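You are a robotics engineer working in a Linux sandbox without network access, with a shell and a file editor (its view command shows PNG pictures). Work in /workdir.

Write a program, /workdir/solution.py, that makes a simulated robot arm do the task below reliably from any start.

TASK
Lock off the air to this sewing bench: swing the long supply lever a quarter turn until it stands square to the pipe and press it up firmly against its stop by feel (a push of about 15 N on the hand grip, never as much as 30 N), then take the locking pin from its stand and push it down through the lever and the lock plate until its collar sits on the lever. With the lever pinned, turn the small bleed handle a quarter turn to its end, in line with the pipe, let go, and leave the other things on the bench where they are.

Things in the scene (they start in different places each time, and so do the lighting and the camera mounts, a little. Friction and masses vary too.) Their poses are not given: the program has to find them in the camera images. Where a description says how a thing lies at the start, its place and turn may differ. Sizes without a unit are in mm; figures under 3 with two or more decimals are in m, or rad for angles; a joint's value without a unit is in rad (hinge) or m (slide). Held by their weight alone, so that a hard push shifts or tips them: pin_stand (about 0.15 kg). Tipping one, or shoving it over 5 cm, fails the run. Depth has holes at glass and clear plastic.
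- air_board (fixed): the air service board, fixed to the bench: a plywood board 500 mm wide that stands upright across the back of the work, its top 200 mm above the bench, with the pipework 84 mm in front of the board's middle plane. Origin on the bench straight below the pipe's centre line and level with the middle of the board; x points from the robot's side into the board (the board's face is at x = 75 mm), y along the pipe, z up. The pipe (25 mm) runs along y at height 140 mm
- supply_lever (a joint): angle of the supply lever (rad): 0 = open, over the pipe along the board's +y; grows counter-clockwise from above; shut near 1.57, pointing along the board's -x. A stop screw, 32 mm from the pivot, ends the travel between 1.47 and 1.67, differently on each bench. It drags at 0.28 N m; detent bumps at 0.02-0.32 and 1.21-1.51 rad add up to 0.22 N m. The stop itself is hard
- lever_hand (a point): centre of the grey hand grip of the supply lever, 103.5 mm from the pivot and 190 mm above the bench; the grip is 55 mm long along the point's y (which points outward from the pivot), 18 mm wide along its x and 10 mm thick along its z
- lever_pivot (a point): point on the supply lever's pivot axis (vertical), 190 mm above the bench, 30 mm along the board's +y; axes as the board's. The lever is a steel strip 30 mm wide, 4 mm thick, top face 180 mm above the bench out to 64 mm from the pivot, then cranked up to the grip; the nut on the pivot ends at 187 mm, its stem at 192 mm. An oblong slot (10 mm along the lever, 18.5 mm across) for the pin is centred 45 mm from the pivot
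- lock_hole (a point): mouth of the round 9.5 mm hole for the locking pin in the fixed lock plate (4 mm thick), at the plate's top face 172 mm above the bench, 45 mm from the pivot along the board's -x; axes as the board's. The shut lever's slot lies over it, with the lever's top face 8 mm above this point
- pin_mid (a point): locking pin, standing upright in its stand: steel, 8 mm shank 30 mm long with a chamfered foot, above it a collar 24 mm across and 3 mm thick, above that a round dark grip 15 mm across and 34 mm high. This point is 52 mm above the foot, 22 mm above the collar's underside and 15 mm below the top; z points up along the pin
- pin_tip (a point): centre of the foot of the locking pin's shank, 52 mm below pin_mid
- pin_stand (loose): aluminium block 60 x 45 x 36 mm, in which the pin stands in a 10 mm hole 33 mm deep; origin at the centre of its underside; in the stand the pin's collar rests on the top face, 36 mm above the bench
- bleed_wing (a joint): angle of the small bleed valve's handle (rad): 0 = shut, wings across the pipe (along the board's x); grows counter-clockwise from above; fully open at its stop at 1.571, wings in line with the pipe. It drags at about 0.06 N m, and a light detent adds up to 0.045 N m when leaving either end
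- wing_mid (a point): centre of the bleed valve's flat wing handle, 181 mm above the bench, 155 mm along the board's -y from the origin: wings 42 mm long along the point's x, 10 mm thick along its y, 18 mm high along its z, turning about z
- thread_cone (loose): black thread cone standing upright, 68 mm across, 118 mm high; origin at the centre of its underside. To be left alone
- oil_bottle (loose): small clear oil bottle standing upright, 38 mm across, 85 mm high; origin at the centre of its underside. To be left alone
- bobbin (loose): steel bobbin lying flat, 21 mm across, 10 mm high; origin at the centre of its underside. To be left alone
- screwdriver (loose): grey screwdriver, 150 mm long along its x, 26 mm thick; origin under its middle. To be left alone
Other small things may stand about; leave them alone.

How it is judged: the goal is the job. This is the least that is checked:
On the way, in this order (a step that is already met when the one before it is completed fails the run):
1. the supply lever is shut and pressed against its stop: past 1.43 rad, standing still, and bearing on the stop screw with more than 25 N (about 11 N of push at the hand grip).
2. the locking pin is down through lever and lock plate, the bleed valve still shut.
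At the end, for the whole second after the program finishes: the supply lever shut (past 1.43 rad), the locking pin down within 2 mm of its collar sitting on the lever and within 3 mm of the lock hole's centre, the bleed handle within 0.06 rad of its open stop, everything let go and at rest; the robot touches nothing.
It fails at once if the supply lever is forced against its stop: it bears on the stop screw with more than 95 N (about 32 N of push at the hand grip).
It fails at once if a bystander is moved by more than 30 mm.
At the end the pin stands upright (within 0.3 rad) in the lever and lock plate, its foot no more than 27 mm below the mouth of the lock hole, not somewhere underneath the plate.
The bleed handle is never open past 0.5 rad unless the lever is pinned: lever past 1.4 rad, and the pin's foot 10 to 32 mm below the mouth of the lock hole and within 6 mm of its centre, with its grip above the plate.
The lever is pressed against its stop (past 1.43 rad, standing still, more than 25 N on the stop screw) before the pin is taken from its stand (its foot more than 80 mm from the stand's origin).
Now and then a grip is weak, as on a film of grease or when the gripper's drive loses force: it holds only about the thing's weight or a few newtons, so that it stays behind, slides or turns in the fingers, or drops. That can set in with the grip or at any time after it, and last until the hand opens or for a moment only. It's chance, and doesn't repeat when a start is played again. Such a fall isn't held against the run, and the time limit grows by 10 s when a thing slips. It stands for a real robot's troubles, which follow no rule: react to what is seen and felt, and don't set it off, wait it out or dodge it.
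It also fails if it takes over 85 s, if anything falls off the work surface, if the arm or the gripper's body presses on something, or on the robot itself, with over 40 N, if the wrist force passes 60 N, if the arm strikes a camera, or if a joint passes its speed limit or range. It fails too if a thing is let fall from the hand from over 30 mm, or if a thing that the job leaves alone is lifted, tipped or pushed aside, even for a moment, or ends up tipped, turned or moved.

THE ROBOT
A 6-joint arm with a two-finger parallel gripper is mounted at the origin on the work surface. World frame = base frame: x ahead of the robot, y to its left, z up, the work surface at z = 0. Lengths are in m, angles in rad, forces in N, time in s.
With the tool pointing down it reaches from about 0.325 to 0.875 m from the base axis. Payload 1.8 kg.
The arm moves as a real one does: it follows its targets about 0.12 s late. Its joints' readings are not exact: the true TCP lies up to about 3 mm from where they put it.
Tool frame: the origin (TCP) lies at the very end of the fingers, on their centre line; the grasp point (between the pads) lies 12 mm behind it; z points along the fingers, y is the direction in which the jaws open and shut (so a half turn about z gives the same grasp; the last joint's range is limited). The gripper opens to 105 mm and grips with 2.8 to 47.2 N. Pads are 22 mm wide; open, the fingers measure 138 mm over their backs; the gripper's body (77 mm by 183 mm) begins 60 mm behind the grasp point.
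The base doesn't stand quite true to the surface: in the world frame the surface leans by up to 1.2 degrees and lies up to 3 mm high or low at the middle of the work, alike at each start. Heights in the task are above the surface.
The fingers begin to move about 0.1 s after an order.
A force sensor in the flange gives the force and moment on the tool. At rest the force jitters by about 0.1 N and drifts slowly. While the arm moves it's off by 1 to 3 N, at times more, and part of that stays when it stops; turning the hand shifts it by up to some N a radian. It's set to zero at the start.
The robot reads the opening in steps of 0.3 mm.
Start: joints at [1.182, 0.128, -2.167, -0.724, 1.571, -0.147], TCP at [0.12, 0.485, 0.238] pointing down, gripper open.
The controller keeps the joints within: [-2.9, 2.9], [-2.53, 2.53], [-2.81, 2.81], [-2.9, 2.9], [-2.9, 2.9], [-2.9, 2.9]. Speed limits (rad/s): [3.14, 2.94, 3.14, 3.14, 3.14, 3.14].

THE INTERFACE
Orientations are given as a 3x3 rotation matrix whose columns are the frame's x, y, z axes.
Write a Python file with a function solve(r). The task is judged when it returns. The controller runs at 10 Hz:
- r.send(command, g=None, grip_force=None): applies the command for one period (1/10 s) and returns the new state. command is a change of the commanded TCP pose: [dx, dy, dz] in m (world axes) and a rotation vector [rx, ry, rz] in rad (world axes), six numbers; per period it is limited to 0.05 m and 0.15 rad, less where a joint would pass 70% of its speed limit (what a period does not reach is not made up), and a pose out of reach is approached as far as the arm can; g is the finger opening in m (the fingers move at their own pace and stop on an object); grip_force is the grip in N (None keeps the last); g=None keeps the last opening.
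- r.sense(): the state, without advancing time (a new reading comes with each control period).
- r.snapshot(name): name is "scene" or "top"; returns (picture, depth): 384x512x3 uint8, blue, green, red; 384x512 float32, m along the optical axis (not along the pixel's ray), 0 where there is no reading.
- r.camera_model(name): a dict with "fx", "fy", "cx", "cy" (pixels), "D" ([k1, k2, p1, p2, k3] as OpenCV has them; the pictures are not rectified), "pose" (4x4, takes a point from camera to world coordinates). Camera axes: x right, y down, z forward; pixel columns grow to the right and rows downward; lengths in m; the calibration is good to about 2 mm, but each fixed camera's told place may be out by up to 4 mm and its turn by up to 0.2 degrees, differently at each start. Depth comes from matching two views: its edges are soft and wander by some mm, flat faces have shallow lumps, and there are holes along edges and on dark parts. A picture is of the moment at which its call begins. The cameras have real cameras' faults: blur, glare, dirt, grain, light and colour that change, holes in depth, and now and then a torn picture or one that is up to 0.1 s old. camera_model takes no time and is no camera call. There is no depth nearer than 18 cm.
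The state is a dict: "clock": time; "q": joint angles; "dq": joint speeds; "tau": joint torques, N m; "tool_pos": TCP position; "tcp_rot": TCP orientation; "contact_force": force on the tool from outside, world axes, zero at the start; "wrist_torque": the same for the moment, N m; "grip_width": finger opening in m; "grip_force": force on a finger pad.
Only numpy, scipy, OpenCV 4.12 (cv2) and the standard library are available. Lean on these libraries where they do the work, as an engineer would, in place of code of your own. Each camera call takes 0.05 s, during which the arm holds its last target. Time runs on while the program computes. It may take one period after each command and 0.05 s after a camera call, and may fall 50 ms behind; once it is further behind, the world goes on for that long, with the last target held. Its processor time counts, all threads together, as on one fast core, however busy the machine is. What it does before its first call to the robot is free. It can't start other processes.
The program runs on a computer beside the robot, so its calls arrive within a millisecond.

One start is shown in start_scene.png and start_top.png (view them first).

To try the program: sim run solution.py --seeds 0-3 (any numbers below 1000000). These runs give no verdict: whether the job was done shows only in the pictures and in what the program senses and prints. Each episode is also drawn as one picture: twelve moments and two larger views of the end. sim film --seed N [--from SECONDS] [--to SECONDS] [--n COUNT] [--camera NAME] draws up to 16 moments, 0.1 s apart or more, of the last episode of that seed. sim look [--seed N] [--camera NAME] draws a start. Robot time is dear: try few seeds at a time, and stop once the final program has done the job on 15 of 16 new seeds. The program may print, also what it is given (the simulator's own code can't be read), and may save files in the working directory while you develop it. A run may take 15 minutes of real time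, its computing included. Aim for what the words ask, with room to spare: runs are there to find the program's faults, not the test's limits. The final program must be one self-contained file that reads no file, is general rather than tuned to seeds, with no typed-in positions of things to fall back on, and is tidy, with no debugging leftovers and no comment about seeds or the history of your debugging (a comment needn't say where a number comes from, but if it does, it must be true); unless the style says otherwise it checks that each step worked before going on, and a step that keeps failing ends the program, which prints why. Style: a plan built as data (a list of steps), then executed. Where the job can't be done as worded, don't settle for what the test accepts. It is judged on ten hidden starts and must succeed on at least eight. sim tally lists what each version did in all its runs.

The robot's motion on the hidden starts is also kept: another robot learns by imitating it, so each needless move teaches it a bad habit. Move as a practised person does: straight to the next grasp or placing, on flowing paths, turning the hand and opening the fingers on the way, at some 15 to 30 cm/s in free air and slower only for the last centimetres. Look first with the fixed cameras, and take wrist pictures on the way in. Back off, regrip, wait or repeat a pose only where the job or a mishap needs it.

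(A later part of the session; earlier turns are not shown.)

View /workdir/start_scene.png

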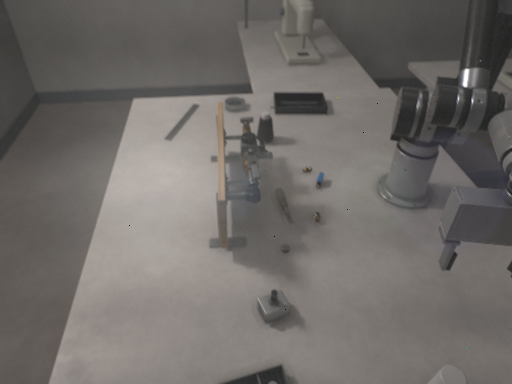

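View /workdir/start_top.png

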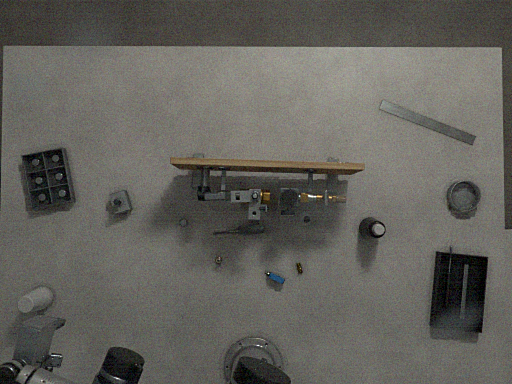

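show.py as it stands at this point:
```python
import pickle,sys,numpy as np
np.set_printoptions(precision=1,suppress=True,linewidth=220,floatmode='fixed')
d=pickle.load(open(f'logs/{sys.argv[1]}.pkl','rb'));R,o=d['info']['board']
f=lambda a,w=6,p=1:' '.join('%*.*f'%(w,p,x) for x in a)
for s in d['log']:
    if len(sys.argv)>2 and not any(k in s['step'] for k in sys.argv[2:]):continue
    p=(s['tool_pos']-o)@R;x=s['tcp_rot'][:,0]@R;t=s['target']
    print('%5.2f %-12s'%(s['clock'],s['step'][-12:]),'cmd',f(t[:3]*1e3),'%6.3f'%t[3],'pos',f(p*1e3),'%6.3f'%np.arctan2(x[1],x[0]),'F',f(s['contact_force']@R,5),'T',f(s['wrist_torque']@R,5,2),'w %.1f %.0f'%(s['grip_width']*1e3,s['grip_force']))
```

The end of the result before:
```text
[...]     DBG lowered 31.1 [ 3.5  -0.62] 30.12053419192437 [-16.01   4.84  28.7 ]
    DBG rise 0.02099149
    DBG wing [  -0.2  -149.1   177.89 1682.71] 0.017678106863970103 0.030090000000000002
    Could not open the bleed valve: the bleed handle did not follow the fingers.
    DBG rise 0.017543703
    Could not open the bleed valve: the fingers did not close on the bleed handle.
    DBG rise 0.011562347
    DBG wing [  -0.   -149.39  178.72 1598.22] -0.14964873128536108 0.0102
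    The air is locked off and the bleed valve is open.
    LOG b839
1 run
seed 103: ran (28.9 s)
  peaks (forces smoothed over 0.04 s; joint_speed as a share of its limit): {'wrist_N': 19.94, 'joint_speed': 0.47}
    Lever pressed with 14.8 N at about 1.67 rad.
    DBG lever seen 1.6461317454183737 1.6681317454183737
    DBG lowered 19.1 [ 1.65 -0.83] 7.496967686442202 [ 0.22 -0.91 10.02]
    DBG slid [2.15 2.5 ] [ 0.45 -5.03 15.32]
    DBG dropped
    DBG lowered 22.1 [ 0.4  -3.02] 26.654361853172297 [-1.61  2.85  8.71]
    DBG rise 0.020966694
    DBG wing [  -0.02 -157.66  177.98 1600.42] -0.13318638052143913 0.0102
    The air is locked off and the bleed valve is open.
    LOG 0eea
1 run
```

```bash
cd /workdir; python3 show.py b839 grip_pin carry look_for retake insert | awk '$1>12 && ($1<16 || $1>25.5)'; echo; python3 show.py 0eea carry insert | awk '$1<13.5 || $1>16'
```

```text
13.55 grip_pin     cmd -120.9  227.9   45.0  0.000 pos -121.6  222.4   45.8 -0.002 F  -2.9   0.5   0.7 T -0.06 -0.01 -0.11 w 45.9 0
13.65 grip_pin     cmd -120.9  227.9   45.0  0.000 pos -121.7  226.1   46.4 -0.001 F  -2.5  -0.3   0.6 T  0.00 -0.00 -0.07 w 45.9 0
13.75 grip_pin     cmd -120.9  227.9   45.0  0.000 pos -120.6  228.3   47.1  0.001 F  -2.6   0.2   0.4 T -0.01 -0.01 -0.08 w 34.2 0
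13.85 grip_pin     cmd -120.9  227.9   45.0  0.000 pos -120.6  228.5   46.7  0.001 F  -2.2  -0.1   0.5 T -0.03 -0.00 -0.07 w 16.1 0
13.95 grip_pin     cmd -120.9  227.9   45.0  0.000 pos -120.4  228.6   46.7  0.001 F  -2.5  -0.4   3.8 T -0.05  0.12 -0.06 w 14.3 30
14.05 carry_pin    cmd -120.9  227.9   49.0  0.000 pos -120.3  228.6   46.6  0.000 F  -3.5  -1.1  14.9 T -0.17  0.34 -0.05 w 14.3 30
14.15 carry_pin    cmd -120.9  227.9   54.5  0.000 pos -122.5  227.8   45.6  0.000 F  -2.7   0.8  -0.1 T -0.02 -0.03 -0.12 w 16.6 0
14.25 carry_pin    cmd -120.9  227.9   61.3  0.000 pos -121.6  228.1   51.2  0.000 F  -3.1   0.1  -0.5 T -0.01 -0.04 -0.13 w 16.8 0
14.35 carry_pin    cmd -120.9  227.9   69.5  0.000 pos -119.8  228.6   60.2 -0.000 F  -2.1   0.1   0.2 T -0.01 -0.02 -0.08 w 17.1 0
14.45 carry_pin    cmd -120.9  227.9   79.7  0.000 pos -118.9  228.7   69.5 -0.001 F  -3.1   0.0  -0.6 T -0.00 -0.05 -0.11 w 17.1 0
14.55 carry_pin    cmd -120.7  227.4   95.8  0.000 pos -119.5  228.3   79.1 -0.001 F  -1.7   1.8  -0.3 T -0.01 -0.04 -0.11 w 17.1 0
14.65 carry_pin    cmd -119.3  223.8  114.7  0.000 pos -121.4  227.4   92.2 -0.001 F  -2.0   0.9  -0.4 T  0.00 -0.06 -0.11 w 17.1 0
14.75 carry_pin    cmd -115.9  215.2  134.7  0.000 pos -122.6  226.1  110.0  0.004 F  -2.9   1.4   0.0 T  0.04 -0.02 -0.09 w 5.6 0
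14.85 look_for_pin cmd -122.6  226.1  110.0  0.004 pos -118.2  224.0  130.3  0.006 F  -1.0   0.5   4.0 T -0.04 -0.14 -0.12 w 0.8 0
14.95 look_for_pin cmd -122.6  226.1  116.6  0.004 pos -115.6  226.3  127.6  0.004 F  -2.4   1.6   1.8 T  0.01 -0.06 -0.10 w 12.5 0
15.05 look_for_pin cmd -122.6  226.1  127.9  0.004 pos -119.6  226.5  118.5  0.004 F  -1.1   0.5   0.8 T  0.01 -0.06 -0.07 w 19.9 0
15.15 look_for_pin cmd -122.6  226.1  144.0  0.004 pos -124.7  224.9  120.8  0.003 F  -2.0   0.9   0.1 T -0.02 -0.04 -0.11 w 20.9 0
15.25 look_for_pin cmd -122.6  226.1  166.2  0.004 pos -126.7  224.2  134.7  0.003 F  -2.4   0.4  -1.7 T  0.02 -0.07 -0.10 w 20.9 0
15.35 look_for_pin cmd -122.6  226.1  193.1  0.004 pos -125.6  224.5  156.4  0.003 F  -2.0   0.8  -1.4 T  0.01 -0.07 -0.12 w 20.9 0
15.45 look_for_pin cmd -122.6  226.1  217.4  0.004 pos -124.5  224.9  182.8  0.003 F  -2.2   0.4  -0.6 T  0.03 -0.08 -0.09 w 20.9 0
15.55 look_for_pin cmd -122.3  225.4  235.1  0.004 pos -123.5  225.3  209.1  0.003 F  -3.1   0.1   1.9 T  0.00 -0.06 -0.13 w 20.9 0
15.65 look_for_pin cmd -121.0  221.3  248.3  0.003 pos -123.2  225.0  229.3  0.003 F  -2.3   0.7  -0.3 T  0.01 -0.06 -0.11 w 20.9 0
15.75 look_for_pin cmd -118.4  213.0  258.1  0.003 pos -123.7  223.8  242.9  0.008 F  -2.6   2.4  -0.3 T  0.04 -0.03 -0.13 w 20.9 0
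15.85 look_for_pin cmd -114.5  201.1  263.5  0.003 pos -122.0  217.4  252.7  0.011 F  -1.7   1.8  -0.2 T  0.02 -0.02 -0.11 w 20.9 0
15.95 look_for_pin cmd -109.2  184.5  265.0  0.003 pos -118.1  206.2  259.0  0.012 F  -2.3   1.0   0.5 T  0.03 -0.04 -0.12 w 20.9 0
25.55 pin/press_on cmd  -45.0   35.1  220.2  0.000 pos  -44.6   35.1  223.2  0.000 F  -1.8   0.6  -0.4 T -0.02 -0.09 -0.09 w 14.0 30
25.65 pin/press_on cmd  -45.0   35.2  218.6  0.000 pos  -44.7   35.1  221.4  0.000 F  -1.5   0.1   0.1 T -0.03 -0.10 -0.09 w 14.0 30
25.75 pin/press_on cmd  -45.0   35.2  217.0  0.000 pos  -44.7   35.2  219.8  0.000 F  -1.6  -0.2  -0.4 T -0.02 -0.12 -0.08 w 14.0 30
25.85 pin/press_on cmd  -45.0   35.2  215.4  0.000 pos  -44.7   35.2  218.2  0.000 F  -1.8   0.4  -0.3 T -0.01 -0.11 -0.07 w 14.0 30
25.95 pin/press_on cmd  -45.0   35.2  213.8  0.000 pos  -44.7   35.2  216.5  0.000 F  -2.3   0.7  -0.2 T -0.01 -0.15 -0.10 w 14.0 30
26.05 pin/press_on cmd  -45.0   35.2  212.2  0.000 pos  -44.7   35.2  214.9  0.000 F  -1.6   0.5  -0.6 T -0.00 -0.14 -0.08 w 14.0 30
26.15 pin/press_on cmd  -45.0   35.2  210.6  0.000 pos  -44.7   35.2  213.3  0.000 F  -1.7   0.8  -0.4 T -0.00 -0.15 -0.08 w 14.0 30
26.25 pin/press_on cmd  -45.0   35.2  209.0  0.000 pos  -44.7   35.2  211.7  0.000 F  -1.6   1.0  -0.5 T -0.01 -0.14 -0.10 w 14.0 30
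26.35 pin/press_on cmd  -45.0   35.2  207.4  0.000 pos  -44.7   35.3  210.1 -0.001 F  -2.3   0.8  -0.1 T -0.02 -0.15 -0.11 w 14.0 30
26.45 pin/press_on cmd  -45.0   35.2  205.8  0.000 pos  -44.7   35.3  208.5 -0.001 F  -1.7   0.5  -0.1 T -0.03 -0.15 -0.11 w 14.0 30
26.55 pin/press_on cmd  -45.0   35.1  204.2  0.000 pos  -44.7   35.3  206.9 -0.001 F  -1.3   0.4   0.0 T -0.05 -0.14 -0.10 w 14.0 30
26.65 pin/press_on cmd  -45.0   35.1  201.2  0.000 pos  -44.6   35.3  205.3 -0.001 F  -1.5   0.5   0.7 T -0.05 -0.13 -0.10 w 14.0 30
26.75 pin/press_on cmd  -45.0   35.1  198.2  0.000 pos  -42.8   35.2  204.8 -0.001 F  -6.0   1.1  15.6 T  0.03  0.57 -0.13 w 14.0 30
26.85 pin/press_on cmd  -46.0   35.0  198.2  0.000 pos  -40.7   35.0  204.7 -0.001 F -16.7   2.6  36.9 T  0.32  2.70 -0.14 w 14.0 30
26.95 pin/press_on cmd  -47.0   35.1  199.2  0.000 pos  -40.6   35.0  204.7 -0.001 F -16.6   3.0  40.1 T  0.27  2.67 -0.15 w 14.0 30
27.05 pin/press_on cmd  -48.0   35.2  200.2  0.000 pos  -40.8   35.0  204.6 -0.001 F -16.7   2.8  44.4 T  0.24  2.66 -0.15 w 14.0 30
27.15 pin/press_on cmd  -49.0   35.3  201.2  0.000 pos  -41.6   35.1  204.7 -0.001 F -10.0   1.3  29.7 T  0.07  1.37 -0.14 w 14.0 30
27.25 pin/press_on cmd  -50.0   35.3  202.2  0.000 pos  -42.8   35.2  204.8 -0.001 F   0.9   0.2  16.2 T -0.12 -0.57 -0.12 w 14.0 30
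27.35 pin/press_on cmd  -49.1   35.0  202.2  0.000 pos  -44.1   35.3  204.8 -0.001 F  -0.1   0.4  12.3 T -0.06 -0.49 -0.10 w 14.0 30
27.45 pin/press_on cmd  -48.1   34.7  202.2  0.000 pos  -44.3   35.3  204.8 -0.001 F   0.1   0.2  13.7 T -0.06 -0.54 -0.11 w 14.0 30
27.55 pin/press_on cmd  -47.2   34.3  202.2  0.000 pos  -44.3   35.3  204.8 -0.001 F   0.9   0.4  14.6 T -0.07 -0.59 -0.10 w 14.0 30
27.65 pin/press_on cmd  -46.2   34.0  202.2  0.000 pos  -44.3   35.3  204.7 -0.001 F   0.9   0.3  15.3 T -0.07 -0.64 -0.10 w 14.0 30
27.75 pin/press_on cmd  -46.2   38.0  202.2  0.000 pos  -44.3   35.3  204.7 -0.001 F   1.3   0.4  15.6 T -0.07 -0.67 -0.11 w 14.0 30
27.85 pin/press_on cmd  -46.2   38.7  202.2  0.000 pos  -44.4   35.3  204.7 -0.005 F   0.8   0.2  16.1 T -0.08 -0.59 -0.07 w 14.0 30
27.95 pin/press_on cmd  -46.2   39.4  202.2  0.000 pos  -44.4   35.6  204.7 -0.007 F   0.0  -3.5  16.5 T -0.78 -0.40 -0.09 w 14.0 30
28.05 pin/press_on cmd  -46.2   40.1  202.2  0.000 pos  -44.4   36.1  204.8 -0.007 F  -0.4  -5.2  17.0 T -1.10 -0.42 -0.09 w 14.0 30
28.15 pin/press_on cmd  -46.2   40.8  202.2  0.000 pos  -44.3   36.6  204.8 -0.008 F  -0.6  -6.1  13.9 T -1.34 -0.34 -0.08 w 14.0 30
28.25 pin/press_on cmd  -46.2   41.5  202.2  0.000 pos  -44.3   36.9  204.9 -0.008 F  -0.1  -8.2  14.6 T -1.69 -0.38 -0.07 w 14.0 30
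28.35 pin/press_on cmd  -46.2   34.2  202.2  0.000 pos  -44.4   37.0  204.9 -0.008 F  -0.2  -8.4  14.7 T -1.78 -0.39 -0.07 w 14.0 30
28.45 pin/press_on cmd  -46.2   33.5  202.2  0.000 pos  -44.3   36.5  204.9 -0.003 F   0.3  -2.5  14.1 T -0.58 -0.46 -0.07 w 14.0 30
28.55 pin/press_on cmd  -46.2   32.8  202.2  0.000 pos  -44.3   35.8  204.8 -0.001 F   1.2   0.7  14.7 T  0.10 -0.61 -0.09 w 14.0 30
28.65 pin/press_on cmd  -46.2   32.1  202.2  0.000 pos  -44.3   35.5  204.8  0.000 F   0.4   1.6  15.0 T  0.30 -0.51 -0.08 w 14.0 30
28.75 pin/press_on cmd  -46.2   31.4  202.2  0.000 pos  -44.3   35.1  204.7  0.001 F  -1.1   3.1  16.1 T  0.57 -0.24 -0.09 w 14.0 30
28.85 pin/press_on cmd  -46.2   30.7  202.2  0.000 pos  -44.2   34.7  204.7  0.001 F  -1.7   4.1  17.3 T  0.68 -0.10 -0.09 w 14.0 30
28.95 pin/press_on cmd  -46.2   30.0  202.2  0.000 pos  -44.2   34.3  204.7  0.001 F  -1.3   5.3  17.2 T  0.93 -0.16 -0.11 w 14.0 30
29.05 pin/press_on cmd  -46.2   29.3  202.2  0.000 pos  -44.1   33.9  204.7  0.002 F  -1.0   7.0  17.6 T  1.23 -0.19 -0.10 w 14.0 30
29.15 pin/press_on cmd  -46.2   28.6  202.2  0.000 pos  -44.0   33.6  204.7  0.002 F  -1.3   8.1  18.5 T  1.57 -0.18 -0.11 w 14.0 30
29.25 pin/press_on cmd  -46.2   27.9  202.2  0.000 pos  -44.0   33.3  204.8  0.003 F  -2.1   9.8  19.2 T  1.92 -0.13 -0.10 w 14.0 30
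29.35 retake_pin   cmd  -44.0   33.3  204.8  0.003 pos  -43.9   33.2  204.7  0.003 F  -2.2  10.4  21.2 T  2.02 -0.07 -0.10 w 14.0 30
29.45 retake_pin   cmd  -44.0   33.3  204.8  0.003 pos  -47.3   33.0  201.3  0.001 F  -3.3   0.6   0.2 T  0.01 -0.00 -0.11 w 17.9 0
29.55 retake_pin   cmd  -44.0   33.3  204.8  0.003 pos  -46.4   32.5  202.0 -0.001 F  -2.6   0.3  -0.4 T  0.00 -0.04 -0.12 w 18.4 0
29.65 retake_pin   cmd  -44.0   33.3  202.8  0.003 pos  -45.1   32.2  203.1 -0.002 F  -2.8   0.5   0.8 T -0.02 -0.02 -0.14 w 18.6 0
29.75 retake_pin   cmd  -44.0   33.3  200.8  0.003 pos  -45.0   32.4  203.2 -0.001 F  -2.9   0.8   0.6 T -0.01 -0.02 -0.12 w 18.6 0
29.85 retake_pin   cmd  -44.0   33.3  198.8  0.003 pos  -44.4   33.1  202.4  0.001 F  -2.3   0.9   0.9 T -0.02 -0.03 -0.09 w 18.6 0
29.95 retake_pin   cmd  -44.0   33.3  196.8  0.003 pos  -42.6   33.3  201.5  0.002 F  -2.5   0.6   0.1 T  0.00 -0.05 -0.10 w 18.6 0
30.05 retake_pin   cmd  -44.0   33.3  194.8  0.003 pos  -41.1   33.4  200.2  0.002 F  -2.3   0.5  -0.2 T -0.01 -0.04 -0.12 w 18.6 0
30.15 retake_pin   cmd  -44.0   33.3  192.8  0.003 pos  -41.3   33.5  197.8  0.002 F  -1.9   0.7  -0.1 T -0.01 -0.02 -0.08 w 18.6 0
30.25 retake_pin   cmd  -44.0   33.3  190.8  0.003 pos  -42.4   33.7  194.9  0.002 F  -1.7   0.1  -0.0 T -0.01  0.00 -0.05 w 18.6 0
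30.35 retake_pin   cmd  -44.0   33.3  188.8  0.003 pos  -42.9   33.7  192.5  0.002 F  -2.0  -0.3   0.4 T -0.01 -0.03 -0.08 w 18.6 0
30.45 retake_pin   cmd  -44.0   33.3  186.8  0.003 pos  -43.2   33.8  190.3  0.002 F  -1.6   0.4   0.6 T -0.01 -0.02 -0.09 w 18.6 0
30.55 retake_pin   cmd  -44.0   33.3  184.8  0.003 pos  -43.4   33.8  188.1  0.002 F  -2.6   0.7   0.1 T -0.01 -0.05 -0.13 w 18.6 0
30.65 retake_pin   cmd  -44.0   33.3  182.8  0.003 pos  -43.5   33.9  186.0  0.002 F  -2.0   0.9   0.4 T -0.03 -0.02 -0.10 w 18.6 0
30.75 retake_pin   cmd  -44.0   33.3  180.8  0.003 pos  -43.6   33.9  184.0  0.002 F  -2.2  -0.1   0.8 T -0.03  0.01 -0.08 w 18.6 0
30.85 retake_pin   cmd  -44.0   33.3  178.8  0.003 pos  -42.8   33.9  182.9  0.002 F  -9.5   2.2  14.8 T  0.52  1.29 -0.10 w 18.6 7
30.95 retake_pin   cmd  -44.0   33.3  178.8  0.003 pos  -42.0   33.9  182.5  0.002 F -25.9   6.3  35.3 T  1.33  4.40 -0.11 w 18.6 18
31.05 retake_pin   cmd  -44.0   33.3  178.8  0.003 pos  -41.4   34.6  182.9  0.003 F -18.5   6.2  29.8 T  1.28  3.04 -0.11 w 14.3 51

12.05 carry_pin    cmd  -83.0  351.5   45.0  0.000 pos  -81.5  354.8   47.2  0.004 F  -3.0  -1.8  -0.4 T -0.04  0.12 -0.12 w 14.3 30
12.15 carry_pin    cmd  -83.0  351.5   45.0  0.000 pos  -81.4  354.0   47.1  0.003 F  -2.9  -2.3   0.1 T -0.10  0.12 -0.12 w 16.6 0
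12.25 carry_pin    cmd  -83.0  351.5   45.0  0.000 pos  -82.1  352.9   46.5  0.001 F  -2.7  -1.7   0.2 T -0.01  0.10 -0.10 w 17.1 0
12.35 carry_pin    cmd  -83.0  351.5   49.0  0.000 pos  -82.3  352.3   46.3  0.001 F  -2.9  -1.4   0.7 T -0.01  0.10 -0.11 w 17.1 0
12.45 carry_pin    cmd  -83.0  351.5   53.0  0.000 pos  -82.7  352.0   46.8  0.000 F  -1.6  -1.0   0.4 T -0.03  0.07 -0.09 w 17.1 0
12.55 carry_pin    cmd  -83.0  351.5   57.0  0.000 pos  -83.3  351.7   50.1  0.000 F  -2.4  -1.6  -0.8 T -0.03  0.12 -0.11 w 17.1 0
12.65 carry_pin    cmd  -83.0  351.5   61.0  0.000 pos  -82.6  351.8   56.1  0.000 F  -2.5  -1.5  -0.7 T -0.00  0.13 -0.10 w 17.1 0
12.75 carry_pin    cmd  -83.0  351.5   65.0  0.000 pos  -82.1  351.8   61.5  0.000 F  -2.2  -2.0  -1.1 T -0.02  0.11 -0.09 w 17.1 0
12.85 carry_pin    cmd  -83.0  351.5   65.0  0.000 pos  -81.9  351.8   65.6 -0.000 F  -2.1  -1.8  -0.6 T -0.05  0.09 -0.09 w 17.1 0
12.95 carry_pin    cmd  -83.0  351.5   65.0  0.000 pos  -81.8  351.8   67.0 -0.000 F  -2.3  -2.0  -0.2 T -0.04  0.11 -0.10 w 17.1 0
13.05 carry_pin    cmd  -83.0  351.5   65.0  0.000 pos  -82.1  351.7   66.8  0.000 F  -2.2  -1.1  -0.5 T -0.00  0.10 -0.09 w 17.1 0
13.15 carry_pin    cmd  -83.0  351.5   65.0  0.000 pos  -82.2  351.7   66.7 -0.000 F  -2.3  -1.2  -0.2 T -0.01  0.09 -0.09 w 17.1 0
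13.25 carry_pin    cmd  -83.0  351.5   65.0  0.000 pos  -82.3  351.7   66.7  0.000 F  -2.0  -1.5  -0.4 T  0.00  0.09 -0.09 w 17.1 0
13.35 carry_pin    cmd  -83.0  351.5   65.0  0.000 pos  -82.3  351.7   66.6  0.000 F  -2.4  -1.4  -0.2 T  0.00  0.10 -0.09 w 13.5 30
13.45 carry_pin    cmd  -83.0  351.5   65.0  0.000 pos  -82.2  351.7   66.7  0.000 F  -2.2  -1.7  -0.5 T  0.00  0.10 -0.09 w 13.5 30
16.05 carry_pin    cmd  -43.5   26.9  231.2  0.000 pos  -41.6   27.5  239.4 -0.000 F  -3.9  -2.0   5.0 T -0.05  0.26 -0.11 w 13.5 30
16.15 carry_pin    cmd  -43.5   26.8  229.2  0.000 pos  -39.6   26.4  237.1  0.000 F  -3.4  -0.4  15.5 T  0.23  0.25 -0.09 w 13.5 30
16.25 carry_pin    cmd  -39.6   26.4  237.1  0.000 pos  -38.7   26.3  236.8  0.000 F  -3.1  -0.7  18.2 T  0.15  0.22 -0.10 w 13.5 30
16.35 _pin/hop_pin cmd  -39.6   26.4  239.8  0.000 pos  -38.6   26.2  237.0  0.000 F  -2.9  -1.4  12.9 T  0.18  0.25 -0.10 w 13.5 30
16.45 _pin/hop_pin cmd  -38.7   26.3  244.8  0.000 pos  -38.8   26.3  237.2  0.000 F  -3.1  -1.5   8.8 T  0.16  0.22 -0.10 w 13.5 30
16.55 _pin/hop_pin cmd  -38.7   26.3  247.8  0.000 pos  -40.0   26.7  237.9  0.000 F  -3.0  -2.1  -0.4 T -0.07  0.17 -0.10 w 13.5 30
16.65 _pin/hop_pin cmd  -40.6   26.5  247.8  0.000 pos  -40.5   26.8  241.0  0.000 F  -2.4  -2.3  -1.0 T -0.10  0.08 -0.11 w 13.5 30
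16.75 _pin/hop_pin cmd  -42.5   26.7  247.8  0.000 pos  -40.6   26.8  245.3  0.000 F  -1.8  -1.6  -1.1 T -0.06  0.11 -0.09 w 13.5 30
16.85 _pin/hop_pin cmd  -43.5   26.8  247.8  0.000 pos  -40.4   26.8  249.2  0.000 F  -3.6  -1.9  -0.4 T -0.07  0.13 -0.11 w 13.5 30
16.95 pin/press_on cmd  -44.2   26.9  246.2  0.000 pos  -40.2   26.7  251.3  0.000 F  -3.0  -1.7  -1.2 T -0.05  0.13 -0.11 w 13.5 30
17.05 pin/press_on cmd  -44.5   26.9  244.6  0.000 pos  -42.1   27.4  249.4  0.000 F  -3.0  -2.0  -1.3 T -0.06  0.12 -0.11 w 13.5 30
17.15 pin/press_on cmd  -44.6   26.7  243.0  0.000 pos  -44.3   28.2  246.8  0.000 F  -2.7  -1.7  -1.3 T -0.06  0.11 -0.09 w 13.5 30
17.25 pin/press_on cmd  -43.7   26.2  241.4  0.000 pos  -44.0   28.1  247.0  0.000 F  -2.1  -2.1  -1.1 T -0.07  0.09 -0.09 w 13.5 30
17.35 pin/press_on cmd  -43.4   26.0  239.8  0.000 pos  -43.1   27.5  246.5  0.001 F  -1.8  -1.8  -0.3 T -0.05  0.08 -0.07 w 13.5 30
17.45 pin/press_on cmd  -43.6   26.2  238.2  0.000 pos  -43.0   26.7  243.4 -0.000 F  -2.2  -1.5  -1.1 T -0.06  0.10 -0.09 w 13.5 30
17.55 pin/press_on cmd  -43.7   26.5  236.6  0.000 pos  -43.4   26.6  240.1 -0.001 F  -2.8  -1.2  -0.4 T -0.07  0.11 -0.10 w 13.5 30
17.65 pin/press_on cmd  -43.7   26.8  235.0  0.000 pos  -43.5   26.7  238.0 -0.001 F  -3.0  -1.4  -0.1 T -0.07  0.12 -0.11 w 13.5 30
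17.75 pin/press_on cmd  -43.6   26.9  233.4  0.000 pos  -43.3   26.7  236.6 -0.001 F  -2.1  -1.8   0.2 T -0.15  0.08 -0.08 w 13.5 30
17.85 pin/press_on cmd  -43.6   26.9  231.8  0.000 pos  -43.4   26.7  234.8 -0.001 F  -2.2  -2.0  -0.5 T -0.17  0.07 -0.08 w 13.5 30
17.95 pin/press_on cmd  -43.6   27.0  230.2  0.000 pos  -43.4   26.7  233.0 -0.001 F  -1.9  -1.2  -0.3 T -0.14  0.08 -0.08 w 13.5 30
18.05 pin/press_on cmd  -43.5   26.9  228.6  0.000 pos  -43.3   26.6  231.5 -0.001 F  -1.8  -2.0   2.7 T -0.14  0.09 -0.07 w 13.5 30
18.15 pin/press_on cmd  -43.5   26.9  228.1  0.000 pos  -43.4   26.7  229.9 -0.001 F  -2.6  -2.6  -0.3 T -0.27  0.11 -0.09 w 13.5 30
18.25 pin/press_on cmd  -43.5   27.0  226.5  0.000 pos  -42.8   26.5  229.7 -0.001 F  -2.8  -2.2   3.8 T -0.22  0.15 -0.09 w 13.5 30
18.35 pin/press_on cmd  -43.5   27.0  226.1  0.000 pos  -42.3   26.2  229.5 -0.001 F  -2.3  -2.8   7.4 T -0.17  0.15 -0.09 w 13.5 30
18.45 pin/press_on cmd  -43.5   27.0  226.1  0.000 pos  -41.9   26.0  229.4 -0.001 F  -2.6  -2.6   8.8 T -0.15  0.15 -0.10 w 13.5 30
18.55 pin/press_on cmd  -43.5   27.0  226.1  0.000 pos  -41.8   26.0  229.3 -0.001 F  -2.3  -2.4   9.0 T -0.15  0.16 -0.09 w 13.5 30
18.65 pin/press_on cmd  -43.5   27.0  226.1  0.000 pos  -41.8   26.0  229.3 -0.001 F  -2.7  -2.4   9.1 T -0.14  0.15 -0.10 w 13.5 30
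18.75 pin/press_on cmd  -43.5   27.0  226.1  0.000 pos  -41.8   26.0  229.3 -0.001 F  -2.1  -2.2   9.3 T -0.14  0.15 -0.10 w 13.5 30
18.85 pin/press_on cmd  -43.5   27.0  226.1  0.000 pos  -41.8   26.0  229.3 -0.001 F  -2.7  -2.6   9.0 T -0.14  0.16 -0.10 w 13.5 30
18.95 pin/press_on cmd  -43.5   27.0  226.1  0.000 pos  -41.8   26.0  229.3 -0.001 F  -2.6  -2.5   9.0 T -0.14  0.16 -0.09 w 13.5 30
19.05 pin/press_on cmd  -43.5   27.0  226.1  0.000 pos  -41.8   26.0  229.3 -0.001 F  -2.5  -2.7   9.3 T -0.14  0.16 -0.10 w 13.5 30
19.15 pin/press_on cmd  -43.5   27.0  226.1  0.000 pos  -41.8   26.0  229.3 -0.001 F  -2.3  -2.4   8.9 T -0.14  0.16 -0.10 w 13.5 30
19.25 pin/press_on cmd  -43.5   28.7  226.1  0.000 pos  -41.8   26.0  229.3 -0.001 F  -2.6  -2.6   9.1 T -0.14  0.16 -0.09 w 13.5 30
19.35 pin/press_on cmd  -43.5   29.4  226.1  0.000 pos  -41.8   26.0  229.3 -0.002 F  -2.6  -2.4   9.0 T -0.16  0.15 -0.10 w 13.5 30
19.45 pin/press_on cmd  -43.5   30.1  226.1  0.000 pos  -41.9   26.0  229.3 -0.004 F  -2.6  -2.4  10.8 T -0.19  0.16 -0.09 w 13.5 30
19.55 pin/press_on cmd  -43.5   30.8  226.1  0.000 pos  -42.0   26.0  229.2 -0.005 F  -3.0  -2.6  11.4 T -0.20  0.16 -0.10 w 13.5 30
19.65 pin/press_on cmd  -43.5   31.5  226.1  0.000 pos  -42.0   26.1  229.2 -0.006 F  -2.5  -2.7  11.7 T -0.21  0.15 -0.10 w 13.5 30
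19.75 pin/press_on cmd  -43.5   32.2  226.1  0.000 pos  -42.0   26.2  229.2 -0.007 F  -2.0  -3.0  12.4 T -0.30  0.14 -0.09 w 13.5 30
19.85 pin/press_on cmd  -43.5   32.9  226.1  0.000 pos  -41.8   26.9  229.2 -0.007 F  -2.2  -3.8  13.1 T -0.49  0.14 -0.10 w 13.5 30
19.95 pin/press_on cmd  -43.5   33.6  226.1  0.000 pos  -41.7   27.4  229.2 -0.007 F  -2.3  -4.3  13.0 T -0.65  0.14 -0.09 w 13.5 30
20.05 pin/press_on cmd  -43.5   34.3  226.1  0.000 pos  -41.6   27.9  229.2 -0.007 F  -2.5  -5.0  13.7 T -0.79  0.14 -0.10 w 13.5 30
20.15 pin/press_on cmd  -43.5   35.0  226.1  0.000 pos  -41.5   28.4  229.2 -0.007 F  -2.4  -5.5  14.1 T -0.93  0.14 -0.10 w 13.5 30
20.25 pin/press_on cmd  -43.5   35.7  226.1  0.000 pos  -41.4   28.8  229.2 -0.007 F  -2.2  -6.7  14.3 T -1.08  0.15 -0.10 w 13.5 30
20.35 pin/press_on cmd  -43.5   36.4  226.1  0.000 pos  -41.3   29.3  229.2 -0.007 F  -2.3  -6.8  14.6 T -1.21  0.15 -0.10 w 13.5 30
20.45 pin/press_on cmd  -43.5   26.6  226.1  0.000 pos  -41.3   29.5  229.2 -0.007 F  -2.1  -7.5  14.9 T -1.23  0.14 -0.09 w 13.5 30
20.55 pin/press_on cmd  -43.5   25.9  226.1  0.000 pos  -41.6   28.5  229.2 -0.002 F  -2.6  -5.4  14.7 T -0.78  0.14 -0.11 w 13.5 30
20.65 pin/press_on cmd  -43.5   25.2  226.1  0.000 pos  -41.9   27.0  229.1 -0.000 F  -2.5  -3.4  14.0 T -0.40  0.14 -0.10 w 13.5 30
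20.75 pin/press_on cmd  -43.5   24.5  226.1  0.000 pos  -42.0   26.5  229.1  0.000 F  -2.1  -2.4  13.4 T -0.23  0.12 -0.08 w 13.5 30
20.85 pin/press_on cmd  -43.5   23.8  226.1  0.000 pos  -42.2   26.0  229.1  0.001 F  -2.2  -1.7  12.6 T -0.08  0.12 -0.08 w 13.5 30
20.95 pin/press_on cmd  -43.5   23.1  226.1  0.000 pos  -42.3   25.5  229.0  0.001 F  -2.3  -1.0  12.6 T  0.07  0.14 -0.09 w 13.5 30
21.05 pin/press_on cmd  -43.5   22.4  226.1  0.000 pos  -42.4   25.0  229.0  0.001 F  -2.4  -0.6  12.2 T  0.24  0.12 -0.09 w 13.5 30
21.15 pin/press_on cmd  -43.5   21.7  226.1  0.000 pos  -42.5   24.4  228.9  0.001 F  -2.2   0.1  15.9 T  0.34  0.11 -0.09 w 13.5 31
21.25 pin/press_on cmd  -43.5   21.0  226.1  0.000 pos  -43.3   23.9  227.2  0.002 F  -1.3  -2.0   0.3 T -0.09  0.05 -0.09 w 13.5 30
21.35 pin/press_on cmd  -43.3   23.9  224.5  0.000 pos  -44.0   23.4  225.5  0.001 F  -2.4  -2.4  -0.9 T -0.03  0.10 -0.10 w 13.5 30
21.45 pin/press_on cmd  -43.0   24.1  222.9  0.000 pos  -44.1   23.7  224.4  0.001 F  -2.2  -2.3  -1.0 T -0.05  0.10 -0.10 w 13.5 30
21.55 pin/press_on cmd  -42.8   24.1  219.9  0.000 pos  -44.2   23.9  222.6  0.001 F  -1.9  -1.6  -0.9 T -0.05  0.09 -0.09 w 13.5 30
21.65 pin/press_on cmd  -42.7   24.0  216.9  0.000 pos  -43.3   23.6  220.8 -0.000 F  -2.7  -2.4  -0.1 T -0.05  0.11 -0.10 w 13.5 30
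21.75 pin/press_on cmd  -43.0   24.1  213.9  0.000 pos  -41.6   23.2  219.3 -0.001 F  -2.9  -1.2  -0.1 T  0.19  0.22 -0.12 w 13.5 30
21.85 pin/press_on cmd  -43.8   24.3  210.9  0.000 pos  -42.3   23.4  215.7 -0.001 F  -4.0  -0.3  -0.9 T  0.12  0.21 -0.12 w 13.5 30
21.95 pin/press_on cmd  -44.0   24.2  207.9  0.000 pos  -43.2   23.8  212.4 -0.001 F  -3.2  -1.4  -0.3 T  0.00  0.14 -0.11 w 13.5 30
22.05 pin/press_on cmd  -43.7   24.1  206.3  0.000 pos  -43.1   23.8  210.2 -0.001 F  -4.3   1.1   8.0 T  0.41  0.46 -0.11 w 13.5 30
```

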